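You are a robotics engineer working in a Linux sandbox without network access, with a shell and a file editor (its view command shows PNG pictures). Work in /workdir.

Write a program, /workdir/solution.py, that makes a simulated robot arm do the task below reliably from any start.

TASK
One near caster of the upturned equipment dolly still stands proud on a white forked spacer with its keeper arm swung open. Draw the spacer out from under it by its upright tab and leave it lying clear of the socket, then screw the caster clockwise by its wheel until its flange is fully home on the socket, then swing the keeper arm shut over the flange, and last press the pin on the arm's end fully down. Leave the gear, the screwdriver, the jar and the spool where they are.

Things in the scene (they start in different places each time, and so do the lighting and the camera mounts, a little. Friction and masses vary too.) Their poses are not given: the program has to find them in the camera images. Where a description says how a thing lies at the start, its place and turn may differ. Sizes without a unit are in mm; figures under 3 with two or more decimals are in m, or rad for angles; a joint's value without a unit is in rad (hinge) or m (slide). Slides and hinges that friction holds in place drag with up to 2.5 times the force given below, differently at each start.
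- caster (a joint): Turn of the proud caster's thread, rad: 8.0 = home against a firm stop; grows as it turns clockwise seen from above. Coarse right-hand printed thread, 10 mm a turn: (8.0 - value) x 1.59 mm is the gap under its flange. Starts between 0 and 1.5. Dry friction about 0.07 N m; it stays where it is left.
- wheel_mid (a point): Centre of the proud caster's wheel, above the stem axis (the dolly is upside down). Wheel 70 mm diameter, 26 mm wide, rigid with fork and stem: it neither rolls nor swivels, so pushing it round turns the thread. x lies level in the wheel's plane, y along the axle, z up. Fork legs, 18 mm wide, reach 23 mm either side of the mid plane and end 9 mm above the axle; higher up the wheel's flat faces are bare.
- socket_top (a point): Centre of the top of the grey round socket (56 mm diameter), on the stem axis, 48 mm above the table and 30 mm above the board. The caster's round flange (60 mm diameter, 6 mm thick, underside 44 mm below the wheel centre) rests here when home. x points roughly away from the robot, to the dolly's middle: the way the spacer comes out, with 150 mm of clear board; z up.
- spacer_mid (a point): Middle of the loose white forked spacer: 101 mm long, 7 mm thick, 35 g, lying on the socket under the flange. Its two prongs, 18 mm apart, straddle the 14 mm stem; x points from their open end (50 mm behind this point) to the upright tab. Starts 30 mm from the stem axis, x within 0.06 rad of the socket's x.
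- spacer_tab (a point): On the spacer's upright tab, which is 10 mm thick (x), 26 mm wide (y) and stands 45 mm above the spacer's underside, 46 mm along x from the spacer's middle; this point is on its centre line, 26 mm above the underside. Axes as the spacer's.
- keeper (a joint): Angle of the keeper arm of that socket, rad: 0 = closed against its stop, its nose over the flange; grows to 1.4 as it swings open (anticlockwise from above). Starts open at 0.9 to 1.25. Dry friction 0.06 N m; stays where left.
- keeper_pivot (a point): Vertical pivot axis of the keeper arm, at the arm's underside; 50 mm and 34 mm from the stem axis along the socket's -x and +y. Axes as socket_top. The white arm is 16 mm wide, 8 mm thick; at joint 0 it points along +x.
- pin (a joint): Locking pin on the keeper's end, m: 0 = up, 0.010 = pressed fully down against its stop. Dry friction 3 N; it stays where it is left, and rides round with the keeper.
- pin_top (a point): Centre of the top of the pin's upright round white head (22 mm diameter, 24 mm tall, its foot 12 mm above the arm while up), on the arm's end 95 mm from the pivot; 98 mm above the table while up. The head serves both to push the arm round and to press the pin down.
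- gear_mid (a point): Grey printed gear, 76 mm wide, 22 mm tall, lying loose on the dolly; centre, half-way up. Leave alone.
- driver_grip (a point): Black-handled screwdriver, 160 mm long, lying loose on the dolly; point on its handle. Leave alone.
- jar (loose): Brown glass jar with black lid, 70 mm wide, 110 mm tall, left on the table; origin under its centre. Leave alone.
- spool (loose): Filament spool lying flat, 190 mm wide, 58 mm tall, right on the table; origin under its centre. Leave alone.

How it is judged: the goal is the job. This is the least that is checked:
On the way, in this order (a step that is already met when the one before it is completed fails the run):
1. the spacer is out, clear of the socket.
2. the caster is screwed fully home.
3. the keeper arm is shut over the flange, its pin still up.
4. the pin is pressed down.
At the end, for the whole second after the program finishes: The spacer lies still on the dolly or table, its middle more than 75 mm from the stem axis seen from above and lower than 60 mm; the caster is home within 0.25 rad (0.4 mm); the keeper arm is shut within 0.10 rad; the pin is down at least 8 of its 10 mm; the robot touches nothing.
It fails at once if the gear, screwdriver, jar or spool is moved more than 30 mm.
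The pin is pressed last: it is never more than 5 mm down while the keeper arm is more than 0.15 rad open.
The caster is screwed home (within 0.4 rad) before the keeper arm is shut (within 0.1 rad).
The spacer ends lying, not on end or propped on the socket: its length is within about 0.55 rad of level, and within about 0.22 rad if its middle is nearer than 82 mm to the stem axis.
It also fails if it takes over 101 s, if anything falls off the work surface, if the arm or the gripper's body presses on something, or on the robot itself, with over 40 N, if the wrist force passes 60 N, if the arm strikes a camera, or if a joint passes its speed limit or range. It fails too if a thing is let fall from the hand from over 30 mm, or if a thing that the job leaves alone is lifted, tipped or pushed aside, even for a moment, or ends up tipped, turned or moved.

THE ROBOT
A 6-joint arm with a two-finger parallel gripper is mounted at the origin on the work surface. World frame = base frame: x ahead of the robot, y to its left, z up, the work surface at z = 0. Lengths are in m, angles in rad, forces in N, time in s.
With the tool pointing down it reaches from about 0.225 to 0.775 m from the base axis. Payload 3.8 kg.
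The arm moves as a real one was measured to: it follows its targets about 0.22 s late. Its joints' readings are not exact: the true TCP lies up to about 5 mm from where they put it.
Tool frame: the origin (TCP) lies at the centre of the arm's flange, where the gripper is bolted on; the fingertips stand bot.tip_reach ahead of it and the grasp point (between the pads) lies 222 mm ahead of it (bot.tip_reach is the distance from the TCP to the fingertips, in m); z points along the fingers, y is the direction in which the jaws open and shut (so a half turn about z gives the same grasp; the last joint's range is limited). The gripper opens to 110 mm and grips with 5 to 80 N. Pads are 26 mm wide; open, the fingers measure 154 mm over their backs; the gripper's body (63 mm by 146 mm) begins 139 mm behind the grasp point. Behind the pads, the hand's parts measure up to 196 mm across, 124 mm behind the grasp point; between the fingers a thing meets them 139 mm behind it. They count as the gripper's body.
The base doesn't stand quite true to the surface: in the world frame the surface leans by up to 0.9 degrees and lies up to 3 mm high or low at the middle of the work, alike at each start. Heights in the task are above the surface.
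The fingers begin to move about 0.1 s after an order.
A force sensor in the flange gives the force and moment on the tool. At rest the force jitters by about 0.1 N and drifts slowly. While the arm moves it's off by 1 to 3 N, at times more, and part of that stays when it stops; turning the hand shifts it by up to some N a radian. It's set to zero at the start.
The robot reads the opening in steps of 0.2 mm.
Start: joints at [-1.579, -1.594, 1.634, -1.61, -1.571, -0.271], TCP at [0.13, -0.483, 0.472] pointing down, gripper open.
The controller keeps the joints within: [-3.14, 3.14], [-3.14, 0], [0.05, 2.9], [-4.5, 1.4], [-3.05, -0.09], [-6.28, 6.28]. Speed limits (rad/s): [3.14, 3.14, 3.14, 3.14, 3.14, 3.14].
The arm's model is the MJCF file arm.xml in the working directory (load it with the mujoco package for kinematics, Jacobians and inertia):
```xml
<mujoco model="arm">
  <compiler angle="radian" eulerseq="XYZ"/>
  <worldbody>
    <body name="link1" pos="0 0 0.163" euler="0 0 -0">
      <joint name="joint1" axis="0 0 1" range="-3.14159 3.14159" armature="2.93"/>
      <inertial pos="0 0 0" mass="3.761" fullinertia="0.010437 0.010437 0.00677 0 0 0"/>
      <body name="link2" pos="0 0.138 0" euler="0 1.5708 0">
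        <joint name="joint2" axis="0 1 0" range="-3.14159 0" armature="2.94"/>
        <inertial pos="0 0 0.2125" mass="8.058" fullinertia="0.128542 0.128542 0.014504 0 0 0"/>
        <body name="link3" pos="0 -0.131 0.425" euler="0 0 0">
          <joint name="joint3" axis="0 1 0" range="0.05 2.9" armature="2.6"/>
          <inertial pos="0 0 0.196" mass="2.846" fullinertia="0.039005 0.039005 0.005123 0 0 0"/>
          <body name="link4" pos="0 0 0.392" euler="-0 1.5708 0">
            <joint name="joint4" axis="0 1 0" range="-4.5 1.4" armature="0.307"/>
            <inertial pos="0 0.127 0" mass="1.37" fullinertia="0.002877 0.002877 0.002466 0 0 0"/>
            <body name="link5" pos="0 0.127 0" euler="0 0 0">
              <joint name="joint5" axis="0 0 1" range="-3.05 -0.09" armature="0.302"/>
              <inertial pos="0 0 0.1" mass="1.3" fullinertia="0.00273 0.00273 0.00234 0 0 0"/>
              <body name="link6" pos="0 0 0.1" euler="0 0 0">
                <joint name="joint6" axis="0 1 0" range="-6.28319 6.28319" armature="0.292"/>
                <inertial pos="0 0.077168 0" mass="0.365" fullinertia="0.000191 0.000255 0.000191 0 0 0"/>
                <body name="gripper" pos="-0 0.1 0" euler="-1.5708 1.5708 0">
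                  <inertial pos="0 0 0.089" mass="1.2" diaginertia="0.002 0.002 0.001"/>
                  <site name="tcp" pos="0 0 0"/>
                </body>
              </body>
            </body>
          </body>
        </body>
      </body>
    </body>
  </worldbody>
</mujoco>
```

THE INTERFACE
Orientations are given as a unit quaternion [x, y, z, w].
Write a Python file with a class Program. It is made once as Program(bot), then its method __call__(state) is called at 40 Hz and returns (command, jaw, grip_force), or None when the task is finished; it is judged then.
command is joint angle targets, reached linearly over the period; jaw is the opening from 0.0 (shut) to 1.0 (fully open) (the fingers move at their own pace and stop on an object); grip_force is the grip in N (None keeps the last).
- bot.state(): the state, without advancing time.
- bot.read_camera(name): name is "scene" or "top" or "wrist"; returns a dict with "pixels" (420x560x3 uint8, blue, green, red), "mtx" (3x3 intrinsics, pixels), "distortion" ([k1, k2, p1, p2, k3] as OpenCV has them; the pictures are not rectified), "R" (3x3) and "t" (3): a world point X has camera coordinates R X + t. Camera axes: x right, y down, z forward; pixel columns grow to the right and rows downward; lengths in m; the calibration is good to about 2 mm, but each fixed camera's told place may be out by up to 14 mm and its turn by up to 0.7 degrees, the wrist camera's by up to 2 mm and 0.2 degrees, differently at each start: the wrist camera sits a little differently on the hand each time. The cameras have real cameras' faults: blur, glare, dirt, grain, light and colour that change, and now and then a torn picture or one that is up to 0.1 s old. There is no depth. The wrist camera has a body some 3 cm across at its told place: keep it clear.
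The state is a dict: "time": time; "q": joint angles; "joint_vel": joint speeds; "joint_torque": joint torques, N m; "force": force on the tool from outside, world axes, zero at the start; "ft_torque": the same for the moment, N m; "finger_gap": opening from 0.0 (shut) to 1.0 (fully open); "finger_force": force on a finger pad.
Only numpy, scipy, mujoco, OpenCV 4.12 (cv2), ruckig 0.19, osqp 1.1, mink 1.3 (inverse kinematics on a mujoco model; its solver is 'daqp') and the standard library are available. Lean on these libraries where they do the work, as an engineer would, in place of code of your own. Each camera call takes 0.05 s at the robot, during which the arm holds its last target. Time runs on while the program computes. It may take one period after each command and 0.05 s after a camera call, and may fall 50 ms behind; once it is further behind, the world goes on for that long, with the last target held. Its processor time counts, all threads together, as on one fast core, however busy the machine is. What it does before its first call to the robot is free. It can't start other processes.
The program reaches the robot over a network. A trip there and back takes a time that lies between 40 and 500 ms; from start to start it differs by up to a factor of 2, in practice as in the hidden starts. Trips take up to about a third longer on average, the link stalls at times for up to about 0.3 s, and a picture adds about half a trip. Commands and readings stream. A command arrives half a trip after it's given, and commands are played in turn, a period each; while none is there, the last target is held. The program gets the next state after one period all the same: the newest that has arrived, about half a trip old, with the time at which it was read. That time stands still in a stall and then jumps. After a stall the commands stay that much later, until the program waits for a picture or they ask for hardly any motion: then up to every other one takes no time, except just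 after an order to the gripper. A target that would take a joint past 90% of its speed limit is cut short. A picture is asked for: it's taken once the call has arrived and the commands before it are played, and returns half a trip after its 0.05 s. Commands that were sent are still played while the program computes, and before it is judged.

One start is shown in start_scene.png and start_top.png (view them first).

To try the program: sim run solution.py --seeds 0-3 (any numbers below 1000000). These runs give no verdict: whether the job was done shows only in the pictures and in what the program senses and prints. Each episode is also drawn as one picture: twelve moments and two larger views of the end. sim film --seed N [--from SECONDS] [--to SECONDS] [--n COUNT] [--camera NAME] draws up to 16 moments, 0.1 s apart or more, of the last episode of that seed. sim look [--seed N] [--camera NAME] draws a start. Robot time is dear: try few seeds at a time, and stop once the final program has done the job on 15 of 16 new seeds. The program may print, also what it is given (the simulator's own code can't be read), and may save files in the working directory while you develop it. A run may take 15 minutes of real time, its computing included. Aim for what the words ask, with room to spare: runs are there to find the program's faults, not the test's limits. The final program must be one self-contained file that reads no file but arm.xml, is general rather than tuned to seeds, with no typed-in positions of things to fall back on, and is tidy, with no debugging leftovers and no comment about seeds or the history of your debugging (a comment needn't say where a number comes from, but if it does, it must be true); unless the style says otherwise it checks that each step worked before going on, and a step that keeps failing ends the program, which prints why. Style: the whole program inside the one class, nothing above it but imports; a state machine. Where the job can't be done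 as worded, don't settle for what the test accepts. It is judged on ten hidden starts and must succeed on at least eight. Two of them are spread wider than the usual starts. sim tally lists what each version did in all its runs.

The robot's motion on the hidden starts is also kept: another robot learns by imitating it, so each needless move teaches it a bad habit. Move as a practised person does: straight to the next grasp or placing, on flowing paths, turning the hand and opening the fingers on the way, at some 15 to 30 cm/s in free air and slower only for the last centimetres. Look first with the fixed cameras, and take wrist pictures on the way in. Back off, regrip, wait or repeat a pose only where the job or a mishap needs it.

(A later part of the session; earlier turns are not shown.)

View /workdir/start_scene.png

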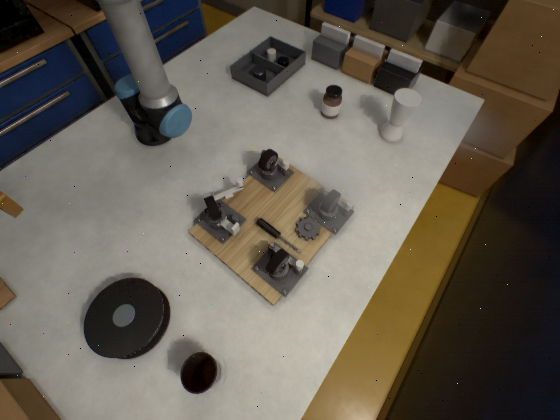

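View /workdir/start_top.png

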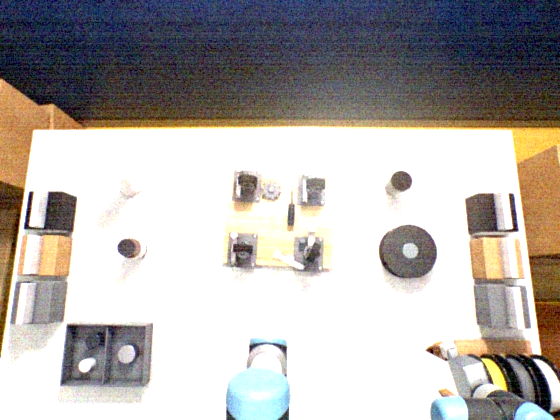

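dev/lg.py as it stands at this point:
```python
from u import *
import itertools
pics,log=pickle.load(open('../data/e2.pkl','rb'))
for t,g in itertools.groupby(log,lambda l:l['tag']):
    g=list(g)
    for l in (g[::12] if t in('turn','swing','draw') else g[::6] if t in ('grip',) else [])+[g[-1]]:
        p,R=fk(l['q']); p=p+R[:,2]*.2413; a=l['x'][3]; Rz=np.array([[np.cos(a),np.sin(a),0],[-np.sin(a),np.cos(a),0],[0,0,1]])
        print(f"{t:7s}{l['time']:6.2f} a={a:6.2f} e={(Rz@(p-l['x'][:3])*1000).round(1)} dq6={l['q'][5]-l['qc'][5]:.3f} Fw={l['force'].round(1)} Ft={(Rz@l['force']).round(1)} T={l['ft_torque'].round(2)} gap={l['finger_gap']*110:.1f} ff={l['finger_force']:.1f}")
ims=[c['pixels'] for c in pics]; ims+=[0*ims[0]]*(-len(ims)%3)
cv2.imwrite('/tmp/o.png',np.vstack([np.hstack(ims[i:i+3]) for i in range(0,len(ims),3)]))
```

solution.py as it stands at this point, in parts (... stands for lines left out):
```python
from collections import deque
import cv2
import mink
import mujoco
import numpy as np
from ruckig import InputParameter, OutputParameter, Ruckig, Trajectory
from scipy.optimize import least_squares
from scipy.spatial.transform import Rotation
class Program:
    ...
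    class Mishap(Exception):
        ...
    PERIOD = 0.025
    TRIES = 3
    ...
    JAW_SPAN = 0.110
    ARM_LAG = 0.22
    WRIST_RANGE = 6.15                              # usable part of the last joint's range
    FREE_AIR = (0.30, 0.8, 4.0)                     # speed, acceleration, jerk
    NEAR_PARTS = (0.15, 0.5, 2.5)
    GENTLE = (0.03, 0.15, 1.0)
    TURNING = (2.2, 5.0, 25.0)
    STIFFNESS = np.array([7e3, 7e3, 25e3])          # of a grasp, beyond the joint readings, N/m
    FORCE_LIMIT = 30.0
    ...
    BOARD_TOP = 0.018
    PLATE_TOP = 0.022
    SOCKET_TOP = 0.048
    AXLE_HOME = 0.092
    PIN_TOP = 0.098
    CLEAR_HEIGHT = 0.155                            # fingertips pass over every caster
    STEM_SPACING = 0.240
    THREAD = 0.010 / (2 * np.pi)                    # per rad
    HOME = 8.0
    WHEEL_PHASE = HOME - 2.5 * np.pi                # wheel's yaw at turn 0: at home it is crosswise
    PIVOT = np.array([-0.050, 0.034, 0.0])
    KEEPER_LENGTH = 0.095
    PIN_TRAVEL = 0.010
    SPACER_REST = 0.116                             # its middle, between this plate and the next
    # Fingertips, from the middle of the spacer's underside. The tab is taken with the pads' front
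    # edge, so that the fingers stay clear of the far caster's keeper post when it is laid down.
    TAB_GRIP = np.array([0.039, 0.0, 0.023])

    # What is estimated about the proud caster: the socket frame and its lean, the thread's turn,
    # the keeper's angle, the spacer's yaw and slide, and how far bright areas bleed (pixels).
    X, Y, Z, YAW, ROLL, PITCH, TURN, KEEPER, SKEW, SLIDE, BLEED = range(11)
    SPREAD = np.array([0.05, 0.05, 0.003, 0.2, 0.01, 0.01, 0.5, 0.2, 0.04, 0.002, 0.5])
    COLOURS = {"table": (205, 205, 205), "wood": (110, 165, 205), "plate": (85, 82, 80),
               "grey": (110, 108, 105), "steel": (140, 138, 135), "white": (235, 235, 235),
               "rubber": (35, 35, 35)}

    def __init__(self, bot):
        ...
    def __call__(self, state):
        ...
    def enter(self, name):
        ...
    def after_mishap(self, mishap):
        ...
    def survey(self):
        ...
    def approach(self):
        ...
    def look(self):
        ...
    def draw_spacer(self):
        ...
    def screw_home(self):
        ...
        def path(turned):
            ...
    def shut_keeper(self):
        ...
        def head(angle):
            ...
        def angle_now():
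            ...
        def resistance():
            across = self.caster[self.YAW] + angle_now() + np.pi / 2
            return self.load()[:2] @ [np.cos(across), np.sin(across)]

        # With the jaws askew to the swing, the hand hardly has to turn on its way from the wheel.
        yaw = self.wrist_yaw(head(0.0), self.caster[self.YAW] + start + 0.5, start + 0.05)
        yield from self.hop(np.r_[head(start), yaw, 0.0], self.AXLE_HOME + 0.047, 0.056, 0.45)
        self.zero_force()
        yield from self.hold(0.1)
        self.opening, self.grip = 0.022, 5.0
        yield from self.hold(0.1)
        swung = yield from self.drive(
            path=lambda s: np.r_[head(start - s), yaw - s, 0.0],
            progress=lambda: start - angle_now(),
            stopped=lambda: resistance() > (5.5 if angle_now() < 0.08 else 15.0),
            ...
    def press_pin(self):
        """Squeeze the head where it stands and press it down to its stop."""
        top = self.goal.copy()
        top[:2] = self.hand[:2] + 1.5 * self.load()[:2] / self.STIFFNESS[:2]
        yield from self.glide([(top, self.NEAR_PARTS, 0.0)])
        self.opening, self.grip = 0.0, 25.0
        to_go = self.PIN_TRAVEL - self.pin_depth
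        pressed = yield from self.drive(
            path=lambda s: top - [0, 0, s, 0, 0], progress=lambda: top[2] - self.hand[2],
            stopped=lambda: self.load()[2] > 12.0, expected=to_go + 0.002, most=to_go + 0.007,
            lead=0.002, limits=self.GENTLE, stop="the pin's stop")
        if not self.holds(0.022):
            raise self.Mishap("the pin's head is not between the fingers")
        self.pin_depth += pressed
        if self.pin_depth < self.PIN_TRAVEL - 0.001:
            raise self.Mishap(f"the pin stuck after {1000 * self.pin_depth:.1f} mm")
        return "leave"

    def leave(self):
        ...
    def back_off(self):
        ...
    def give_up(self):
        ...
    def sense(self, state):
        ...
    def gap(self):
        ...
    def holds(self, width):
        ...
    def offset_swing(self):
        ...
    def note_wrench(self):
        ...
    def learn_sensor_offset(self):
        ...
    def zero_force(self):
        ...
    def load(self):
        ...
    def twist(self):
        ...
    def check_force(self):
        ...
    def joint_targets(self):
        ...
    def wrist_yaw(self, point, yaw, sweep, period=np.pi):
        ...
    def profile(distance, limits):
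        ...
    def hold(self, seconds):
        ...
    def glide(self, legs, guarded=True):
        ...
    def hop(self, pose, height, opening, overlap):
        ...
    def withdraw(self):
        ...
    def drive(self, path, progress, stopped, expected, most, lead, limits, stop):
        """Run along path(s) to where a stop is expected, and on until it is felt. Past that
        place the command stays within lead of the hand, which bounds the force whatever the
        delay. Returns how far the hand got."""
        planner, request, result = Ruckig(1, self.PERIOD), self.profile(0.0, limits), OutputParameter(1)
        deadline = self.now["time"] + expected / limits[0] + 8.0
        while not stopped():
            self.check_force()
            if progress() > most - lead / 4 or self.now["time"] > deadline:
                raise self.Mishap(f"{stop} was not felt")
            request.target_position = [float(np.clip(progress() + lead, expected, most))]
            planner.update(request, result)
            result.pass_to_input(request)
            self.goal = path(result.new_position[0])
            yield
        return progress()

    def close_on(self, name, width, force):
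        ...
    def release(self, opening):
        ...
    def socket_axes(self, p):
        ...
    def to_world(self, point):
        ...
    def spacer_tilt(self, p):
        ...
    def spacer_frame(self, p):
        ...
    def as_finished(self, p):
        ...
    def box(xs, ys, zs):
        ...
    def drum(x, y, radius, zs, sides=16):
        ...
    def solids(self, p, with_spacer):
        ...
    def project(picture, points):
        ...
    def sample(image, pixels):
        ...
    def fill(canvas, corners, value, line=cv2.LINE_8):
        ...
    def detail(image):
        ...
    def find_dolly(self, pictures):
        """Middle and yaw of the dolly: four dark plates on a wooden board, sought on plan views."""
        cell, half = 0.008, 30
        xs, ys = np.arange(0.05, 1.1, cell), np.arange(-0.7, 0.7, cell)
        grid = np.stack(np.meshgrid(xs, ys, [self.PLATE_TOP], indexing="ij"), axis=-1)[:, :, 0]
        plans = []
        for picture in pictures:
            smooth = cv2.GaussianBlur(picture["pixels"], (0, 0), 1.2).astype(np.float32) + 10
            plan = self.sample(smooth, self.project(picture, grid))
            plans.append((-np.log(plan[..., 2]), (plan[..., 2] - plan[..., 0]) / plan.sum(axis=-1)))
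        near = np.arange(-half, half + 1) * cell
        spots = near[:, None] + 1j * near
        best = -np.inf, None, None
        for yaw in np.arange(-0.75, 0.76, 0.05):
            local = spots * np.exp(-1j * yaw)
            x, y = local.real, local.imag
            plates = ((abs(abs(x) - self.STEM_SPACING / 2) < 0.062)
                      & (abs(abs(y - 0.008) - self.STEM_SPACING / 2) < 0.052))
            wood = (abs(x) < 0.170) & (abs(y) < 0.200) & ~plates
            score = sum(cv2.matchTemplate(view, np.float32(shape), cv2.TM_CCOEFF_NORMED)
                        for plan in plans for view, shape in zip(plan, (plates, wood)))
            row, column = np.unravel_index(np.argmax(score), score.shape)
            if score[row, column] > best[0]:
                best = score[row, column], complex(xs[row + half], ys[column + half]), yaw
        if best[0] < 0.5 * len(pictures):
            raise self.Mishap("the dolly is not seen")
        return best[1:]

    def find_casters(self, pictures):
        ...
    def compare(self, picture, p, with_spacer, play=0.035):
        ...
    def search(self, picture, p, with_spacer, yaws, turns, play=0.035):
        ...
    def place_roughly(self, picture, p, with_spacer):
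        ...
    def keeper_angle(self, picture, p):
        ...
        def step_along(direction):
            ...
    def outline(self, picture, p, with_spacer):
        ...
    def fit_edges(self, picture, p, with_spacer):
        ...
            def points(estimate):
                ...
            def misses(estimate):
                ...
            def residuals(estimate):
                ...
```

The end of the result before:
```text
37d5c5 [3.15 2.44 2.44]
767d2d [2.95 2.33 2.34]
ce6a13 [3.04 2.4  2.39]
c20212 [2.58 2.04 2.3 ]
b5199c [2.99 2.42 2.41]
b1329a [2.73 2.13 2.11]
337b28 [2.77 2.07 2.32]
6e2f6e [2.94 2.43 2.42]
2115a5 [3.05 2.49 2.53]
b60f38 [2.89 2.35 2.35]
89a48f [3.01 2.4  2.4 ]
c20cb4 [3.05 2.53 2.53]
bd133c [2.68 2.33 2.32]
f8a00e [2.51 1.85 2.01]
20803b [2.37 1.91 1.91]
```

```bash
cd /workdir; python - <<'E'
s=open('solution.py').read()
def rep(a,b):
    global s
    assert s.count(a)==1,(a,s.count(a)); s=s.replace(a,b)
rep("np.arange(-0.75, 0.76, 0.05)","np.linspace(-1.0, 1.0, 41)")
rep("(5.5 if angle_now() < 0.08 else 15.0)","(5.5 if angle_now() < 0.05 else 15.0)")
rep('''        top[:2] = self.hand[:2] + 1.5''','''        # Ease off the keeper's stop first, so that the squeeze does not load it.
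        top[:2] = self.hand[:2] + 1.5''')
rep('''        planner, request, result = Ruckig(1, self.PERIOD), self.profile(0.0, limits), OutputParameter(1)
''','''        planner, result = Ruckig(1, self.PERIOD), OutputParameter(1)
        request = self.profile(0.0, limits)
''')
rep("    X, Y, Z, YAW","    # SPREAD is how far each is expected to lie from its first guess.\n    X, Y, Z, YAW")
open('solution.py','w').write(s)
E
sed -n '330,$p' solution.py; sim run solution.py --seeds 100-107
cat > dev/ends.py <<'E'
import sys,cv2,glob,os,numpy as np
ims=[]
for s in sys.argv[1:]:
    f=max(glob.glob(f'/workdir/pics/film_*_{s}.png'),key=os.path.getmtime); im=cv2.imread(f)[675:,:600].copy(); cv2.putText(im,s,(520,30),0,1,(0,0,255),2); ims.append(im)
ims+=[0*ims[0]]*(-len(ims)%3); cv2.imwrite('/tmp/o.png',np.vstack([np.hstack(ims[i:i+3]) for i in range(0,len(ims),3)]))
E
python dev/ends.py $(seq 100 107)
```

View /tmp/o.png

```text
        """The force sensor was zeroed with the hand turned otherwise: at rest, that shows."""
        self.sensor_offset = complex(*self.now["force"][:2]) / self.offset_swing()
        self.wrenches.clear()
        self.note_wrench()
        self.zero_force()

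    def zero_force(self):
        self.wrench_zero = np.median(self.wrenches, axis=0)

    def load(self):
        """Force on the hand from outside."""
        return (self.wrenches[-1] - self.wrench_zero)[:3]

    def twist(self):
        """Moment on the hand that resists a clockwise turn."""
        return (self.wrenches[-1] - self.wrench_zero)[3]

    def check_force(self):
        force = np.linalg.norm(self.load())
        if force > self.FORCE_LIMIT:
            raise self.Mishap(f"the hand met {force:.0f} N")

    # ---------------------------------------------------------------- motion

    def joint_targets(self):
        axes = Rotation.from_euler("ZYX", [*self.goal[3:], np.pi]).as_matrix()
        self.ik_task.set_target(mink.SE3.from_rotation_and_translation(
            mink.SO3.from_matrix(axes), self.goal[:3] - self.bot.tip_reach * axes[:, 2]))
        for _ in range(2):
            velocity = mink.solve_ik(self.commanded, [self.ik_task], self.PERIOD, "daqp",
                                     damping=1e-6, limits=self.ik_limits)
            self.commanded.integrate_inplace(velocity, self.PERIOD)
        return self.commanded.q.copy()

    def wrist_yaw(self, point, yaw, sweep, period=np.pi):
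        """Of the like yaws a period apart, the nearest that can go on clockwise by sweep."""
        yaws = yaw + period * np.arange(-4, 5)
        slew = np.arctan2(point[1], point[0]) - np.arctan2(self.goal[1], self.goal[0])
        wrist = self.commanded.q[5] + slew + self.goal[3] - yaws
        beyond = np.maximum(np.maximum(-wrist, wrist + sweep) - self.WRIST_RANGE, 0.0)
        return yaws[np.lexsort((abs(yaws - self.goal[3]), beyond))[0]]

    @staticmethod
    def profile(distance, limits):
        request = InputParameter(1)
        request.current_position, request.target_position = [0.0], [distance]
        request.max_velocity, request.max_acceleration, request.max_jerk = ([v] for v in limits)
        return request

    def hold(self, seconds):
        for _ in range(round(seconds / self.PERIOD)):
            yield

    def glide(self, legs, guarded=True):
        """Move along straight legs (pose, limits, overlap). Each sets off its overlap, in
        seconds, before the last one ends, which rounds the corner between them."""
        start = previous = self.goal.copy()
        timed, end = [], 0.0
        for pose, limits, overlap in legs:
            step, previous = pose - previous, pose
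            length = max(np.linalg.norm(step[:3]), 0.25 * abs(step[4]), 1e-4)
            rates = np.minimum(np.divide(limits, length),
                               np.divide(self.TURNING, max(abs(step[3]), 1e-4)))
            law = Trajectory(1)
            Ruckig(1).calculate(self.profile(1.0, rates), law)
            begin = max(end - overlap, 0.0)
            end = max(end, begin + law.duration)
            timed.append((step, law, begin))
        for t in np.arange(self.PERIOD, end + self.PERIOD, self.PERIOD):
            if guarded:
                self.check_force()
            self.goal = start + sum(step * law.at_time(np.clip(t - begin, 0, law.duration))[0][0]
                                    for step, law, begin in timed)
            yield

    def hop(self, pose, height, opening, overlap):
        """Arch over to a pose at a given height, opening the fingers near the top."""
        up, over = self.goal.copy(), pose.copy()
        up[2] = over[2] = self.to_world([0.0, 0.0, height])[2]
        for _ in self.glide([(up, self.FREE_AIR, 0.0), (over, self.FREE_AIR, overlap),
                             (pose, self.NEAR_PARTS, 0.45)]):
            if self.goal[2] > up[2] - 0.020:
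                self.opening = opening
            yield

    def withdraw(self):
        """Let go, and lift the hand clear of the casters."""
        yield from self.release(min(self.gap() + 0.016, self.JAW_SPAN))
        up = self.goal.copy()
        up[2] = max(up[2], self.to_world([0.0, 0.0, self.CLEAR_HEIGHT])[2])
        yield from self.glide([(up, self.FREE_AIR, 0.0)], guarded=False)

    def drive(self, path, progress, stopped, expected, most, lead, limits, stop):
        """Run along path(s) to where a stop is expected, and on until it is felt. Past that
        place the command stays within lead of the hand, which bounds the force whatever the
        delay. Returns how far the hand got."""
        planner, result = Ruckig(1, self.PERIOD), OutputParameter(1)
        request = self.profile(0.0, limits)
        deadline = self.now["time"] + expected / limits[0] + 8.0
        while not stopped():
            self.check_force()
            if progress() > most - lead / 4 or self.now["time"] > deadline:
                raise self.Mishap(f"{stop} was not felt")
            request.target_position = [float(np.clip(progress() + lead, expected, most))]
            planner.update(request, result)
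            result.pass_to_input(request)
            self.goal = path(result.new_position[0])
            yield
        return progress()

    def close_on(self, name, width, force):
        """Close the fingers as the arm arrives, and check that they hold the thing."""
        yield from self.hold(self.ARM_LAG)
        self.opening, self.grip = 0.0, force
        deadline = self.now["time"] + 2.5
        while not self.holds(width):
            if self.now["time"] > deadline:
                raise self.Mishap(f"the fingers closed to {1000 * self.gap():.0f} mm, not on the {name}")
            self.check_force()
            if self.now["finger_force"] < 0.5 and self.gap() > width + 0.010:
                self.zero_force()
            yield

    def release(self, opening):
        """Open the fingers. They answer sooner than the arm, so the next move can follow at once."""
        self.opening = opening
        yield from self.hold(0.15)

    # ---------------------------------------------------------------- model of the caster

    def socket_axes(self, p):
        return Rotation.from_euler("XYZ", p[[self.ROLL, self.PITCH, self.YAW]]).as_matrix()

    def to_world(self, point):
        return self.caster[:3] + self.socket_axes(self.caster) @ point

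    def spacer_tilt(self, p):
        """The tab's weight tips the spacer over the socket's rim until its prongs meet the flange."""
        return ((self.HOME - p[self.TURN]) * self.THREAD - 0.007) / 0.0465

    def spacer_frame(self, p):
        """Axes and underside middle of the spacer, in the socket frame."""
        turn = Rotation.from_euler("ZY", [p[self.SKEW], self.spacer_tilt(p)]).as_matrix()
        rim = np.array([0.0265 * np.cos(p[self.SKEW]), 0.0265 * np.sin(p[self.SKEW]), self.SOCKET_TOP])
        return turn, rim + turn @ [0.0035 + p[self.SLIDE], 0.0, 0.0]

    def as_finished(self, p):
        finished = p.copy()
        finished[[self.TURN, self.KEEPER]] = self.HOME, 0.0
        return finished

    @staticmethod
    def box(xs, ys, zs):
        return np.array([(x, y, z) for x in xs for y in ys for z in zs]) / 1000

    @staticmethod
    def drum(x, y, radius, zs, sides=16):
        angles = np.tile(np.arange(sides) * 2 * np.pi / sides, 2)
        return np.column_stack([x + radius * np.cos(angles), y + radius * np.sin(angles),
                                np.repeat(zs, sides)]) / 1000

    def solids(self, p, with_spacer):
        """Convex solids (part, colour, corners in the world), lowest first; sizes are in mm.
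        The outlines of those with a part's name are the ones that are fitted."""
        box, drum = self.box, self.drum
        spin, swing = Rotation.from_euler(
            "z", [[self.WHEEL_PHASE - p[self.TURN]], [p[self.KEEPER]]]).as_matrix()
        fixed = np.eye(3), np.zeros(3)
        wheel = spin, [0.0, 0.0, self.AXLE_HOME + (self.HOME - p[self.TURN]) * self.THREAD]
        keeper = swing, self.PIVOT
        spacer = self.spacer_frame(p) if with_spacer else None
        tyre = np.vstack([drum(0, 0, 35, (-10, 10), 28), drum(0, 0, 32, (-13, 13), 28)])
        table = [
            (None, "wood", fixed, box((-52, 200), (-75, 75), (18,))),
            ("plate", "plate", fixed, box((-62, 63), (-44, 61), (18, 22))),
            (None, "steel", fixed, drum(52, -34, 6, (22, 26))),
            (None, "steel", fixed, drum(-52, -34, 6, (22, 26))),
            (None, "grey", fixed, drum(45, 34, 10, (22, 52))),
            (None, "plate", fixed, drum(0, 0, 28, (22, 48))),
            (None, "plate", fixed, drum(-50, 34, 10, (22, 54))),
            ("spacer", "white", spacer, box((-4, 51), (-13, 13), (0, 7))),
            (None, "steel", wheel, drum(0, 0, 30, (-44, -38))),
            (None, "white", keeper, box((38, 62), (-19, 0), (54, 60))),
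            (None, "white", keeper, box((-8, 100), (-8, 8), (54, 62))),
            (None, "steel", fixed, drum(-50, 34, 7, (62, 68))),
            ("spacer", "white", spacer, box((41, 51), (-13, 13), (0, 45))),
            (None, "white", keeper, drum(95, 0, 11, (74, 98))),
            (None, "plate", wheel, box((-9, 9), (-23, 23), (-38, 9))),
            ("wheel", "rubber", wheel, tyre[:, [0, 2, 1]]),
        ]
        axes = self.socket_axes(p)
        return [(part, colour, (corners @ frame[0].T + frame[1]) @ axes.T + p[:3])
                for part, colour, frame, corners in table if frame is not None]

    # ---------------------------------------------------------------- vision

    @staticmethod
    def project(picture, points):
        seen = points @ picture["R"].T + picture["t"]
        u, v = np.moveaxis(seen[..., :2] / seen[..., 2:], -1, 0)
        k1, k2, p1, p2, k3 = picture["distortion"]
        r2 = u * u + v * v
        radial = 1 + r2 * (k1 + r2 * (k2 + r2 * k3))
        bent = np.stack([u * radial + 2 * p1 * u * v + p2 * (r2 + 2 * u * u),
                         v * radial + 2 * p2 * u * v + p1 * (r2 + 2 * v * v)], axis=-1)
        return bent * np.diag(picture["mtx"])[:2] + picture["mtx"][:2, 2]

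    @staticmethod
    def sample(image, pixels):
        return cv2.remap(image, pixels.astype(np.float32), None, cv2.INTER_LINEAR,
                         borderMode=cv2.BORDER_REPLICATE)

    @staticmethod
    def fill(canvas, corners, value, line=cv2.LINE_8):
        cv2.fillConvexPoly(canvas, cv2.convexHull(np.int32(np.round(16 * corners))), value, line, 4)

    @staticmethod
    def detail(image):
        """Brightness, without the grain and without broad shadow or glare."""
        grey = np.log(cv2.GaussianBlur(np.float32(image[..., 0]) + image[..., 2], (0, 0), 1.0) + 40)
        return grey - cv2.blur(grey, (21, 21))

    def find_dolly(self, pictures):
        """Middle and yaw of the dolly: four dark plates on a wooden board, sought on plan views."""
        cell, half = 0.008, 30
        xs, ys = np.arange(0.05, 1.1, cell), np.arange(-0.7, 0.7, cell)
        grid = np.stack(np.meshgrid(xs, ys, [self.PLATE_TOP], indexing="ij"), axis=-1)[:, :, 0]
        plans = []
        for picture in pictures:
            smooth = cv2.GaussianBlur(picture["pixels"], (0, 0), 1.2).astype(np.float32) + 10
            plan = self.sample(smooth, self.project(picture, grid))
            plans.append((-np.log(plan[..., 2]), (plan[..., 2] - plan[..., 0]) / plan.sum(axis=-1)))
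        near = np.arange(-half, half + 1) * cell
        spots = near[:, None] + 1j * near
        best = -np.inf, None, None
        for yaw in np.linspace(-1.0, 1.0, 41):
            local = spots * np.exp(-1j * yaw)
            x, y = local.real, local.imag
            plates = ((abs(abs(x) - self.STEM_SPACING / 2) < 0.062)
                      & (abs(abs(y - 0.008) - self.STEM_SPACING / 2) < 0.052))
            wood = (abs(x) < 0.170) & (abs(y) < 0.200) & ~plates
            score = sum(cv2.matchTemplate(view, np.float32(shape), cv2.TM_CCOEFF_NORMED)
                        for plan in plans for view, shape in zip(plan, (plates, wood)))
            row, column = np.unravel_index(np.argmax(score), score.shape)
            if score[row, column] > best[0]:
                best = score[row, column], complex(xs[row + half], ys[column + half]), yaw
        if best[0] < 0.5 * len(pictures):
            raise self.Mishap("the dolly is not seen")
        return best[1:]

    def find_casters(self, pictures):
        """First estimates of both near casters, the one that looks proud first."""
        middle, yaw = self.find_dolly(pictures)
        casters = []
        for side in (1, -1):
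            stem = middle + self.STEM_SPACING / 2 * complex(-1, side) * np.exp(1j * yaw)
            guess = np.zeros(len(self.SPREAD))
            guess[[self.X, self.Y, self.YAW]] = stem.real, stem.imag, yaw
            guess[[self.TURN, self.KEEPER]] = 0.75, 1.07    # middles of their starting ranges
            proudness = 0.0
            for picture in pictures:
                proud = self.search(picture, guess, True, [0.0], np.linspace(-0.6, 0.6, 4))[1]
                proudness += proud - self.compare(picture, self.as_finished(guess), False)[0]
            casters.append((proudness, guess))
        return [guess for _, guess in sorted(casters, key=lambda c: -c[0])]

    def compare(self, picture, p, with_spacer, play=0.035):
        """Draw the model and slide it over the picture by up to play. Returns the best
        likeness and the estimate moved to where that is."""
        middle = p[:3] + [0.0, 0.0, self.SOCKET_TOP]
        window = self.box((-70, 95), (-55, 85), (35,)) @ self.socket_axes(p).T + p[:3]
        window = self.project(picture, window)
        probe = self.project(picture, middle + [[0, 0, 0], [0.01, 0, 0], [0, 0.01, 0]])
        per_metre = (probe[1:] - probe[0]).T / 0.01
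        zoom = 500 / np.linalg.norm(per_metre, 2)
        corner, margin = window.min(axis=0), round(500 * play)
        width, height = np.int32(zoom * np.ptp(window, axis=0))

        drawing = np.full((height, width, 3), self.COLOURS["table"], np.uint8)
        for _, colour, corners in self.solids(p, with_spacer):
            self.fill(drawing, zoom * (self.project(picture, corners) - corner), self.COLOURS[colour])
        mask = np.zeros((height, width), np.uint8)
        self.fill(mask, zoom * (window - corner), 1)
        crop = np.column_stack([zoom * np.eye(2), margin - zoom * corner])
        view = cv2.warpAffine(picture["pixels"], crop, (width + 2 * margin, height + 2 * margin),
                              borderMode=cv2.BORDER_REPLICATE)
        scores = np.nan_to_num(cv2.matchTemplate(self.detail(view), self.detail(drawing),
                                                 cv2.TM_CCOEFF_NORMED, mask=mask), posinf=0.0)
        _, likeness, _, place = cv2.minMaxLoc(scores)
        moved = p.copy()
        moved[:2] += np.linalg.solve(per_metre, (np.array(place) - margin) / zoom)
        return likeness, moved

    def search(self, picture, p, with_spacer, yaws, turns, play=0.035):
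        """Try changes of the yaw and the turn. Returns the best estimate and its likeness."""
        results = []
        for yaw in yaws:
            for turn in turns:
                trial = p.copy()
                trial[[self.YAW, self.TURN]] += yaw, turn
                results.append(self.compare(picture, trial, with_spacer, play))
        likeness, best = max(results, key=lambda result: result[0])
        return best, likeness

    def place_roughly(self, picture, p, with_spacer):
        """Bring an estimate within a few pixels of a wrist picture."""
        turns = 0.3 * (np.arange(-3, 4) if with_spacer else np.arange(-5, 6))
        p, _ = self.search(picture, p, with_spacer, [-0.1, 0.0, 0.1], turns, 0.05)
        if p[self.TURN] > self.HOME + 0.3:                  # the wheel looks alike each half turn
            p[self.TURN] -= np.pi
        return self.search(picture, p, with_spacer, np.linspace(-0.08, 0.08, 5),
                           np.linspace(-0.2, 0.2, 5), 0.006)

    def keeper_angle(self, picture, p):
        """The angle at which the top outlines of the arm, its nose and the pin's head lie best
        along edges, and its margin over other angles. White on white makes faint edges, so
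        these count nearly as much as strong ones."""
        rim = np.exp(1j * np.linspace(0, 2 * np.pi, 36, endpoint=False))
        pieces = [  # points (mm, from the pivot), normal, height
            (np.arange(12, 80, 2) + 8j, 1j, 62), (np.r_[12:37:2, 64:80:2] - 8j, 1j, 62),
            (np.arange(40, 61, 2) - 19j, 1j, 61), (38 - 1j * np.arange(10, 19, 2), 1, 61),
            (62 - 1j * np.arange(10, 19, 2), 1, 61), (95 + 11 * rim, rim, 98)]
        spots, normals, heights = np.hstack([np.broadcast_arrays(*piece) for piece in pieces])
        angles = np.arange(-0.05, 1.42, 0.005)
        image = cv2.GaussianBlur(picture["pixels"].astype(np.float32), (0, 0), 0.8)

        def step_along(direction):
            sides = []
            for offset in (-0.9, 0.9):
                moved = np.exp(1j * angles)[:, None] * (spots + offset * direction)
                local = np.stack(np.broadcast_arrays(moved.real, moved.imag, heights.real), axis=-1)
                world = (self.PIVOT + local / 1000) @ self.socket_axes(p).T + p[:3]
                sides.append(self.sample(image, self.project(picture, world)))
            return np.linalg.norm(sides[1] - sides[0], axis=-1)

        across, along = step_along(normals), step_along(1j * normals)
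        score = ((across - along) / (across + along + 8.0)).mean(axis=1)
        best = np.argmax(score)
        return angles[best], score[best] - score[abs(angles - angles[best]) > 0.12].max()

    def outline(self, picture, p, with_spacer):
        """Points on the visible outlines of the fitted parts. For each: the two corners it lies
        between, its share of the way, its outward normal, the colour step across it, its part."""
        solids = self.solids(p, with_spacer)
        pixels = [self.project(picture, corners) for _, _, corners in solids]
        height, width = picture["pixels"].shape[:2]
        owner = np.zeros((height, width), np.uint8)
        for number, corners in enumerate(pixels, 1):
            self.fill(owner, corners, number)
        first = np.cumsum([0] + [len(corners) for corners in pixels])
        rows = []
        for number, ((part, _, _), corners) in enumerate(zip(solids, pixels), 1):
            if part:
                hull = cv2.convexHull(np.float32(corners), returnPoints=False)[:, 0]
                for a, b in zip(hull, np.roll(hull, -1)):
                    count = round(np.linalg.norm(corners[b] - corners[a]) / 3)
                    rows += [(first[number - 1] + a, first[number - 1] + b, (k + 0.5) / count, number)
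                             for k in range(count)]
        a, b, share, number = np.array(rows).T
        a, b, number, share = np.int32(a), np.int32(b), np.int32(number), share[:, None]
        pixels = np.vstack(pixels)
        along = pixels[b] - pixels[a]
        points = pixels[a] + share * along
        normal = along[:, ::-1] * [1, -1] / np.linalg.norm(along, axis=1, keepdims=True)
        within = np.all((points > 8) & (points < [width - 9, height - 9]), axis=1)
        inner, outer = (owner[tuple(np.int32(np.round(
            np.where(within[:, None], points + side * normal, 0))).T[::-1])] for side in (-2, 3))
        colours = np.array([self.COLOURS["table"]] + [self.COLOURS[c] for _, c, _ in solids], float)
        step = colours[outer] - colours[number]
        keep = within & (inner == number) & (outer < number) & step.any(axis=1)
        parts = np.array([part or "" for part, _, _ in solids])[number - 1]
        return tuple(column[keep] for column in (a, b, share, normal, step, parts))

    def fit_edges(self, picture, p, with_spacer):
        """Fit the model's outlines to the edges in a picture. Returns the estimate and, for the
        parts that must be seen, the share of their outline that lies on an edge."""
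        image = cv2.GaussianBlur(cv2.medianBlur(picture["pixels"], 3).astype(np.float32), (0, 0), 0.7)
        prior = p.copy()
        prior[[self.Z, self.ROLL, self.PITCH, self.SKEW, self.SLIDE, self.BLEED]] = 0.0
        for reach in (7.0, 5.0, 3.0, 2.5):
            a, b, share, normal, step, parts = self.outline(picture, p, with_spacer)
            brighter = np.sign(step.sum(axis=1))

            def points(estimate):
                corners = np.vstack([c for _, _, c in self.solids(estimate, with_spacer)])
                pixels = self.project(picture, corners)
                bleed = (estimate[self.BLEED] * brighter)[:, None] * normal
                return pixels[a] + share * (pixels[b] - pixels[a]) - bleed

            offsets = np.arange(-reach - 0.5, reach + 0.6, 0.25)
            start = points(p)
            across = self.sample(image, start[:, None] + offsets[:, None] * normal[:, None])
            contrast = np.linalg.norm(step, axis=1)
            slope = np.einsum("nkc,nc->nk", across[:, 4:] - across[:, :-4], step / contrast[:, None])
            slope = np.where(contrast[:, None] < 60, abs(slope), slope)
            peak = slope.argmax(axis=1)
            strength = slope.max(axis=1)
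            crest = np.maximum(slope - 0.7 * strength[:, None], 0)
            crest *= abs(np.arange(slope.shape[1]) - peak[:, None]) <= 5
            shift = crest @ offsets[2:-2] / (crest.sum(axis=1) + 1e-9)
            edges = start + shift[:, None] * normal
            weight = np.clip(strength / np.percentile(strength, 60), 0, 1)
            weight *= (peak > 0) & (peak < slope.shape[1] - 1)

            def misses(estimate):
                return np.sum((points(estimate) - edges) * normal, axis=1)

            def residuals(estimate):
                miss = misses(estimate)
                softened = miss / (1 + (4 * miss / reach) ** 2) ** 0.35
                return np.r_[weight * softened, 2 * (estimate - prior) / self.SPREAD]

            p = least_squares(residuals, p, x_scale=self.SPREAD, max_nfev=4).x
        on_edge = (abs(misses(p)) < 1.3) & (weight > 0.1)
        needed = ["plate", "wheel"] + ["spacer"] * with_spacer
        return p, {part: on_edge[parts == part].sum() / max((parts == part).sum(), 1) for part in needed}
seed 100: ran (22.63 s, 0.4 s of it while the program computed)
  peaks (forces smoothed over 0.04 s; joint_speed as a share of its limit): {'wrist_N': 17.15, 'joint_speed': 0.7}
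  printed:
    Done: spacer out, caster home, keeper shut, pin down.
seed 101: ran (22.84 s, 0.38 s of it while the program computed)
  peaks (forces smoothed over 0.04 s; joint_speed as a share of its limit): {'wrist_N': 16.84, 'joint_speed': 0.7}
  printed:
    Done: spacer out, caster home, keeper shut, pin down.
seed 102: ran (23.3 s, 0.37 s of it while the program computed)
  peaks (forces smoothed over 0.04 s; joint_speed as a share of its limit): {'wrist_N': 15.84, 'joint_speed': 0.7}
  printed:
    Done: spacer out, caster home, keeper shut, pin down.
seed 103: ran (23.07 s, 0.39 s of it while the program computed)
  peaks (forces smoothed over 0.04 s; joint_speed as a share of its limit): {'wrist_N': 16.98, 'joint_speed': 0.7}
  printed:
    Done: spacer out, caster home, keeper shut, pin down.
seed 104: ran (23.77 s, 0.42 s of it while the program computed)
  peaks (forces smoothed over 0.04 s; joint_speed as a share of its limit): {'wrist_N': 16.64, 'joint_speed': 0.7}
  printed:
    Done: spacer out, caster home, keeper shut, pin down.
seed 105: ran (24.42 s, 0.38 s of it while the program computed)
  peaks (forces smoothed over 0.04 s; joint_speed as a share of its limit): {'wrist_N': 18.14, 'joint_speed': 0.7}
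  printed:
    Done: spacer out, caster home, keeper shut, pin down.
seed 106: ran (23.42 s, 0.37 s of it while the program computed)
  peaks (forces smoothed over 0.04 s; joint_speed as a share of its limit): {'wrist_N': 16.99, 'joint_speed': 0.7}
  printed:
    Done: spacer out, caster home, keeper shut, pin down.
seed 107: ran (23.17 s, 0.38 s of it while the program computed)
  peaks (forces smoothed over 0.04 s; joint_speed as a share of its limit): {'wrist_N': 17.33, 'joint_speed': 0.7}
  printed:
    Done: spacer out, caster home, keeper shut, pin down.
seed 100 drawn, picture: /workdir/pics/film_36_100.png
seed 101 drawn, picture: /workdir/pics/film_36_101.png
seed 102 drawn, picture: /workdir/pics/film_36_102.png
seed 103 drawn, picture: /workdir/pics/film_36_103.png
seed 104 drawn, picture: /workdir/pics/film_36_104.png
seed 105 drawn, picture: /workdir/pics/film_36_105.png
seed 106 drawn, picture: /workdir/pics/film_36_106.png
seed 107 drawn, picture: /workdir/pics/film_36_107.png
8 run
```

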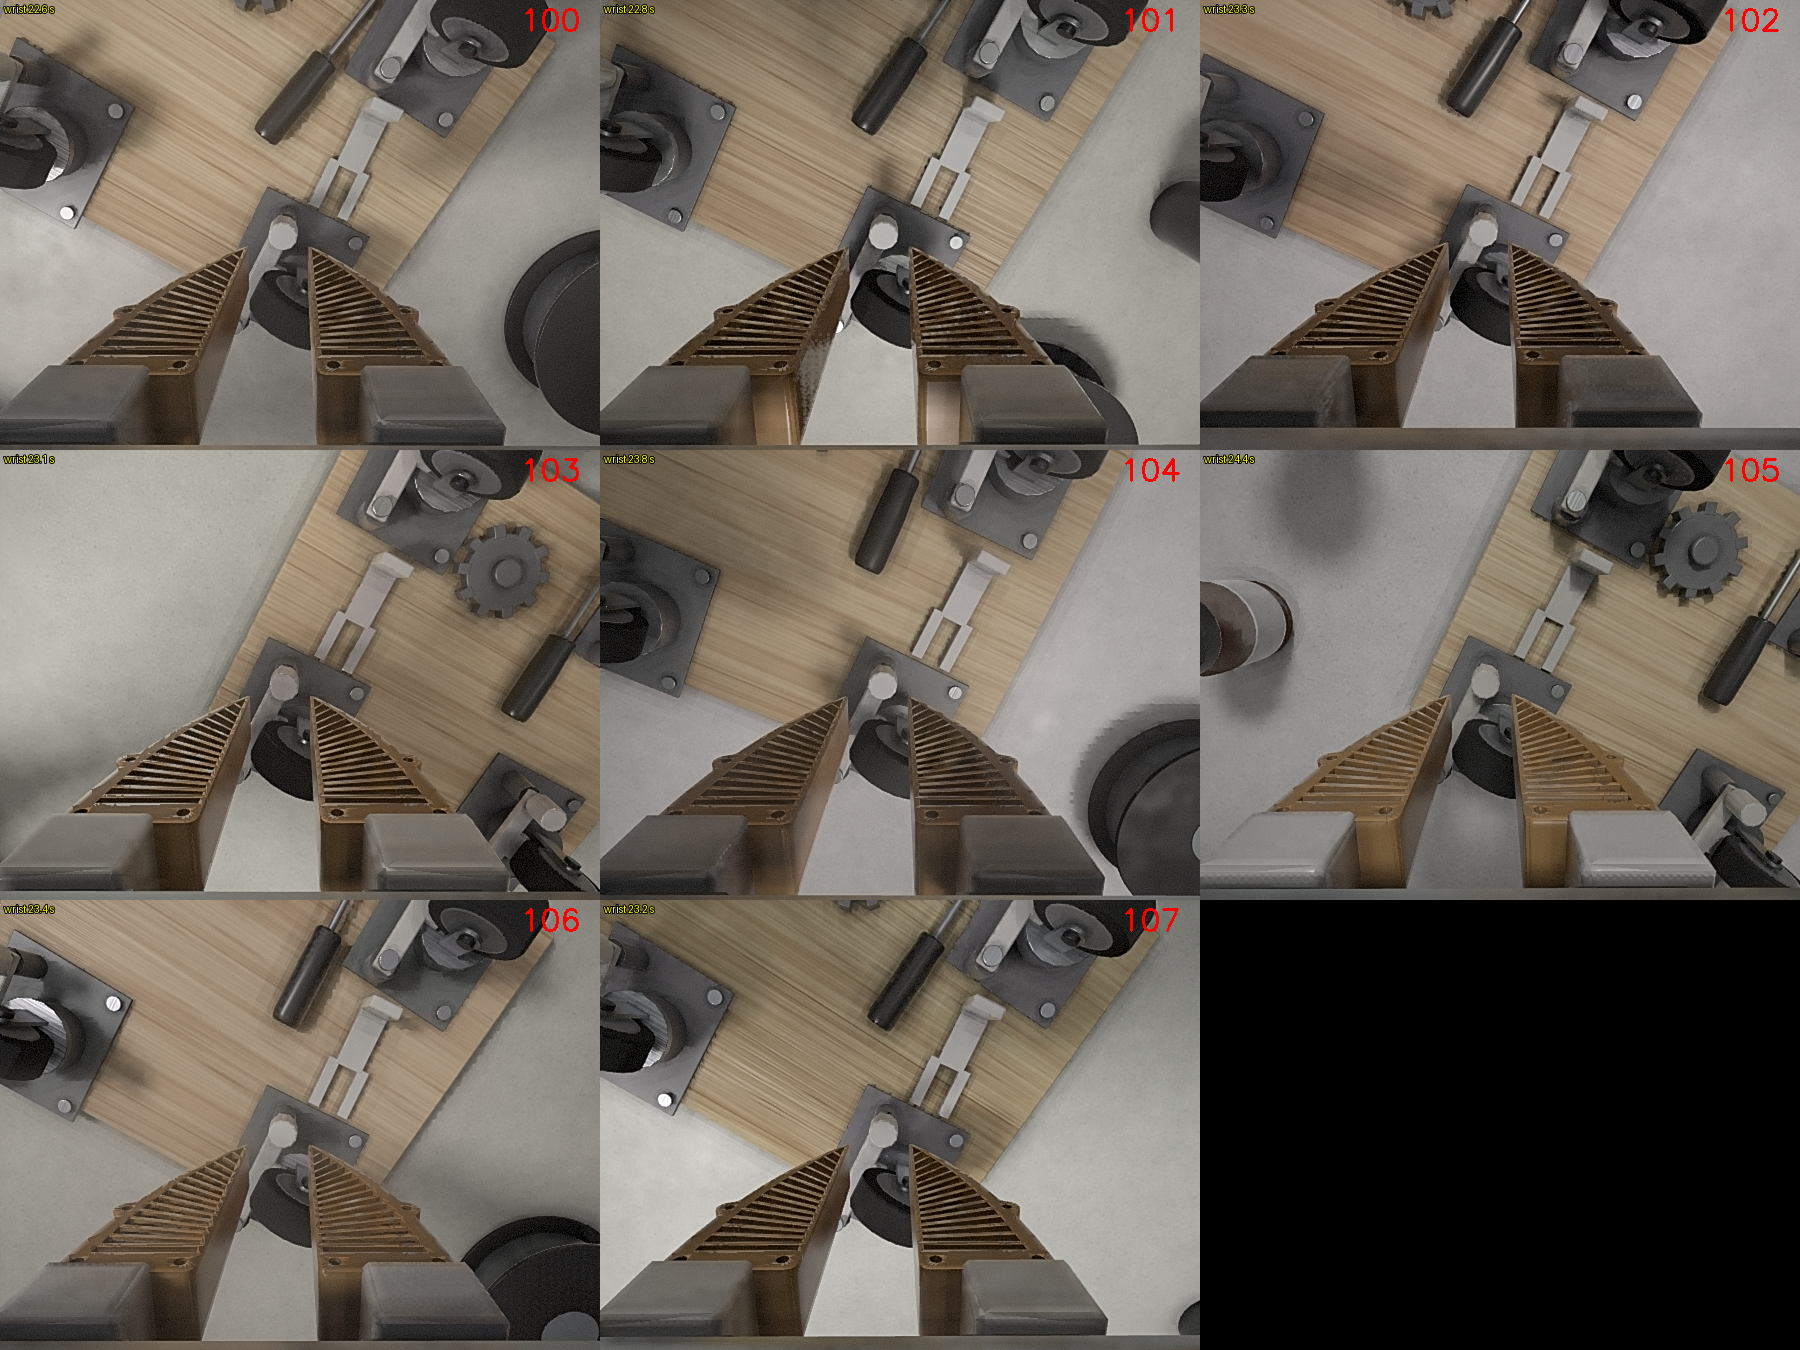

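```bash
cd /workdir; sim run solution.py --seeds 108-115 | grep -v -e drawn -e printed; python dev/ends.py $(seq 108 115); sim tally solution.py
```

View /tmp/o.png

```text
seed 108: ran (22.82 s, 0.4 s of it while the program computed)
  peaks (forces smoothed over 0.04 s; joint_speed as a share of its limit): {'wrist_N': 16.97, 'joint_speed': 0.7}
    Done: spacer out, caster home, keeper shut, pin down.
seed 109: ran (24.86 s, 0.4 s of it while the program computed)
  peaks (forces smoothed over 0.04 s; joint_speed as a share of its limit): {'wrist_N': 16.96, 'joint_speed': 0.7}
    Done: spacer out, caster home, keeper shut, pin down.
seed 110: ran (22.97 s, 0.39 s of it while the program computed)
  peaks (forces smoothed over 0.04 s; joint_speed as a share of its limit): {'wrist_N': 16.78, 'joint_speed': 0.7}
    Done: spacer out, caster home, keeper shut, pin down.
seed 111: ran (22.95 s, 0.39 s of it while the program computed)
  peaks (forces smoothed over 0.04 s; joint_speed as a share of its limit): {'wrist_N': 16.64, 'joint_speed': 0.7}
    Done: spacer out, caster home, keeper shut, pin down.
seed 112: ran (25.34 s, 0.35 s of it while the program computed)
  peaks (forces smoothed over 0.04 s; joint_speed as a share of its limit): {'wrist_N': 17.25, 'joint_speed': 0.7}
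    Done: spacer out, caster home, keeper shut, pin down.
seed 113: ran (23.48 s, 0.38 s of it while the program computed)
  peaks (forces smoothed over 0.04 s; joint_speed as a share of its limit): {'wrist_N': 15.98, 'joint_speed': 0.7}
    Done: spacer out, caster home, keeper shut, pin down.
seed 114: ran (23.6 s, 0.38 s of it while the program computed)
  peaks (forces smoothed over 0.04 s; joint_speed as a share of its limit): {'wrist_N': 16.94, 'joint_speed': 0.7}
    Done: spacer out, caster home, keeper shut, pin down.
seed 115: ran (23.82 s, 0.37 s of it while the program computed)
  peaks (forces smoothed over 0.04 s; joint_speed as a share of its limit): {'wrist_N': 17.88, 'joint_speed': 0.7}
    Done: spacer out, caster home, keeper shut, pin down.
8 run
version 1, dev/grab.py: 1 runs, on seeds 0; peak wrist force 0 N, highest fall 0 mm, largest shift of a thing to be left alone 0 mm
version 2, dev/e1.py: 1 runs, on seeds 0; peak wrist force 1 N, highest fall 0 mm, largest shift of a thing to be left alone 0 mm
version 3, dev/e2.py: 1 runs, on seeds 0; peak wrist force 22 N, highest fall 0 mm, largest shift of a thing to be left alone 0 mm
version 4, dev/logged.py: 3 runs, on seeds 1-3; peak wrist force 52 N, highest fall 0 mm, largest shift of a thing to be left alone 0 mm
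version 5, dev/lookonly.py: 12 runs, on seeds 4-15; peak wrist force 2 N, highest fall 0 mm, largest shift of a thing to be left alone 0 mm
version 6, dev/logged.py: 4 runs, on seeds 2,11,16-17; peak wrist force 18 N, highest fall 0 mm, largest shift of a thing to be left alone 0 mm
version 7, dev/fault.py: 1 runs, on seeds 18; peak wrist force 23 N, highest fall 0 mm, largest shift of a thing to be left alone 0 mm
version 8, dev/logged.py: 2 runs, on seeds 16,19; peak wrist force 17 N, highest fall 0 mm, largest shift of a thing to be left alone 0 mm
version 9, dev/logged.py: 3 runs, on seeds 7-8,18; peak wrist force 17 N, highest fall 0 mm, largest shift of a thing to be left alone 0 mm
version 10, solution.py as it stands: 16 runs, on seeds 100-115; peak wrist force 18 N, highest fall 0 mm, largest shift of a thing to be left alone 0 mm
```

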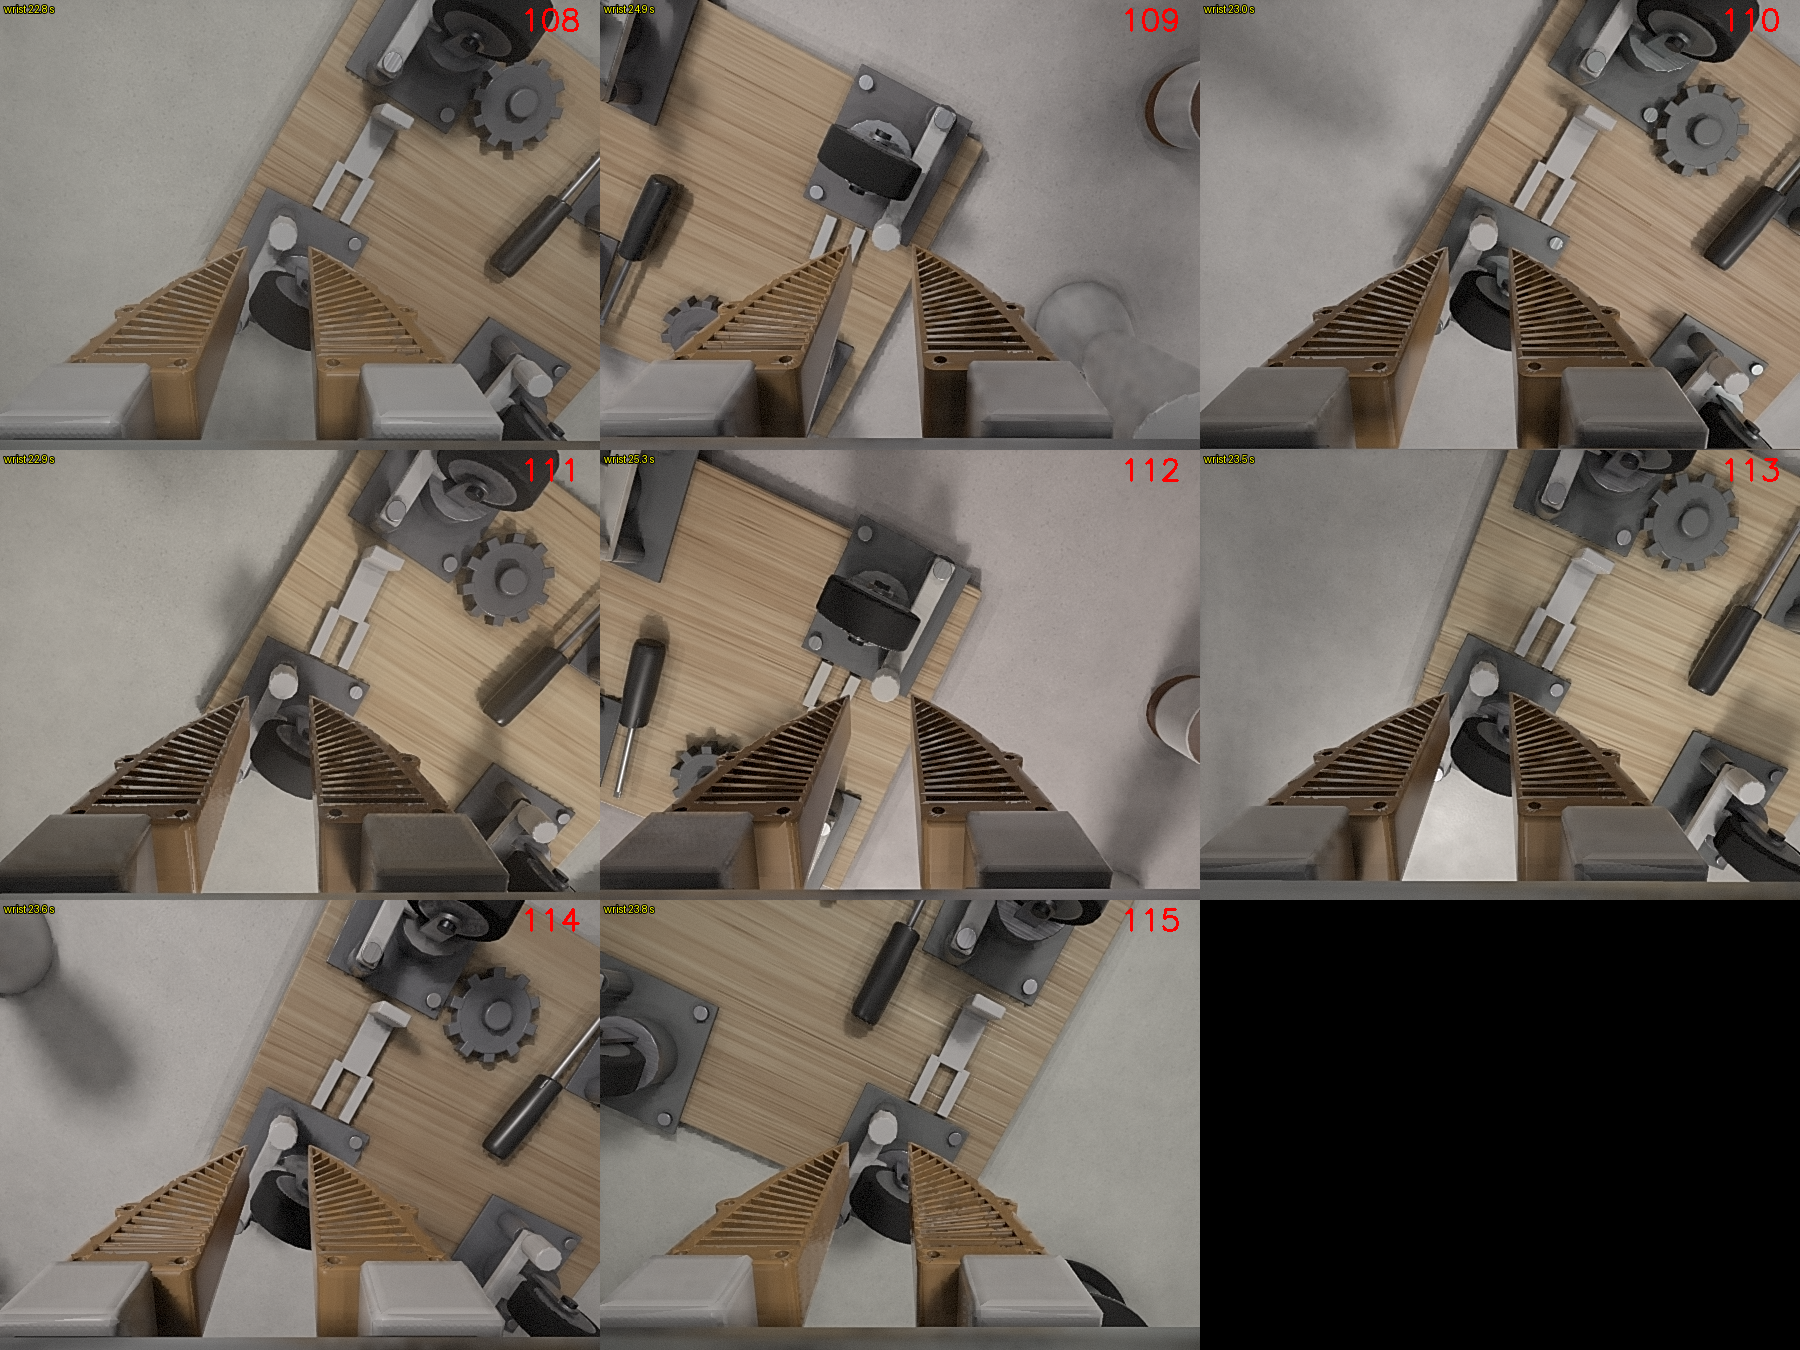

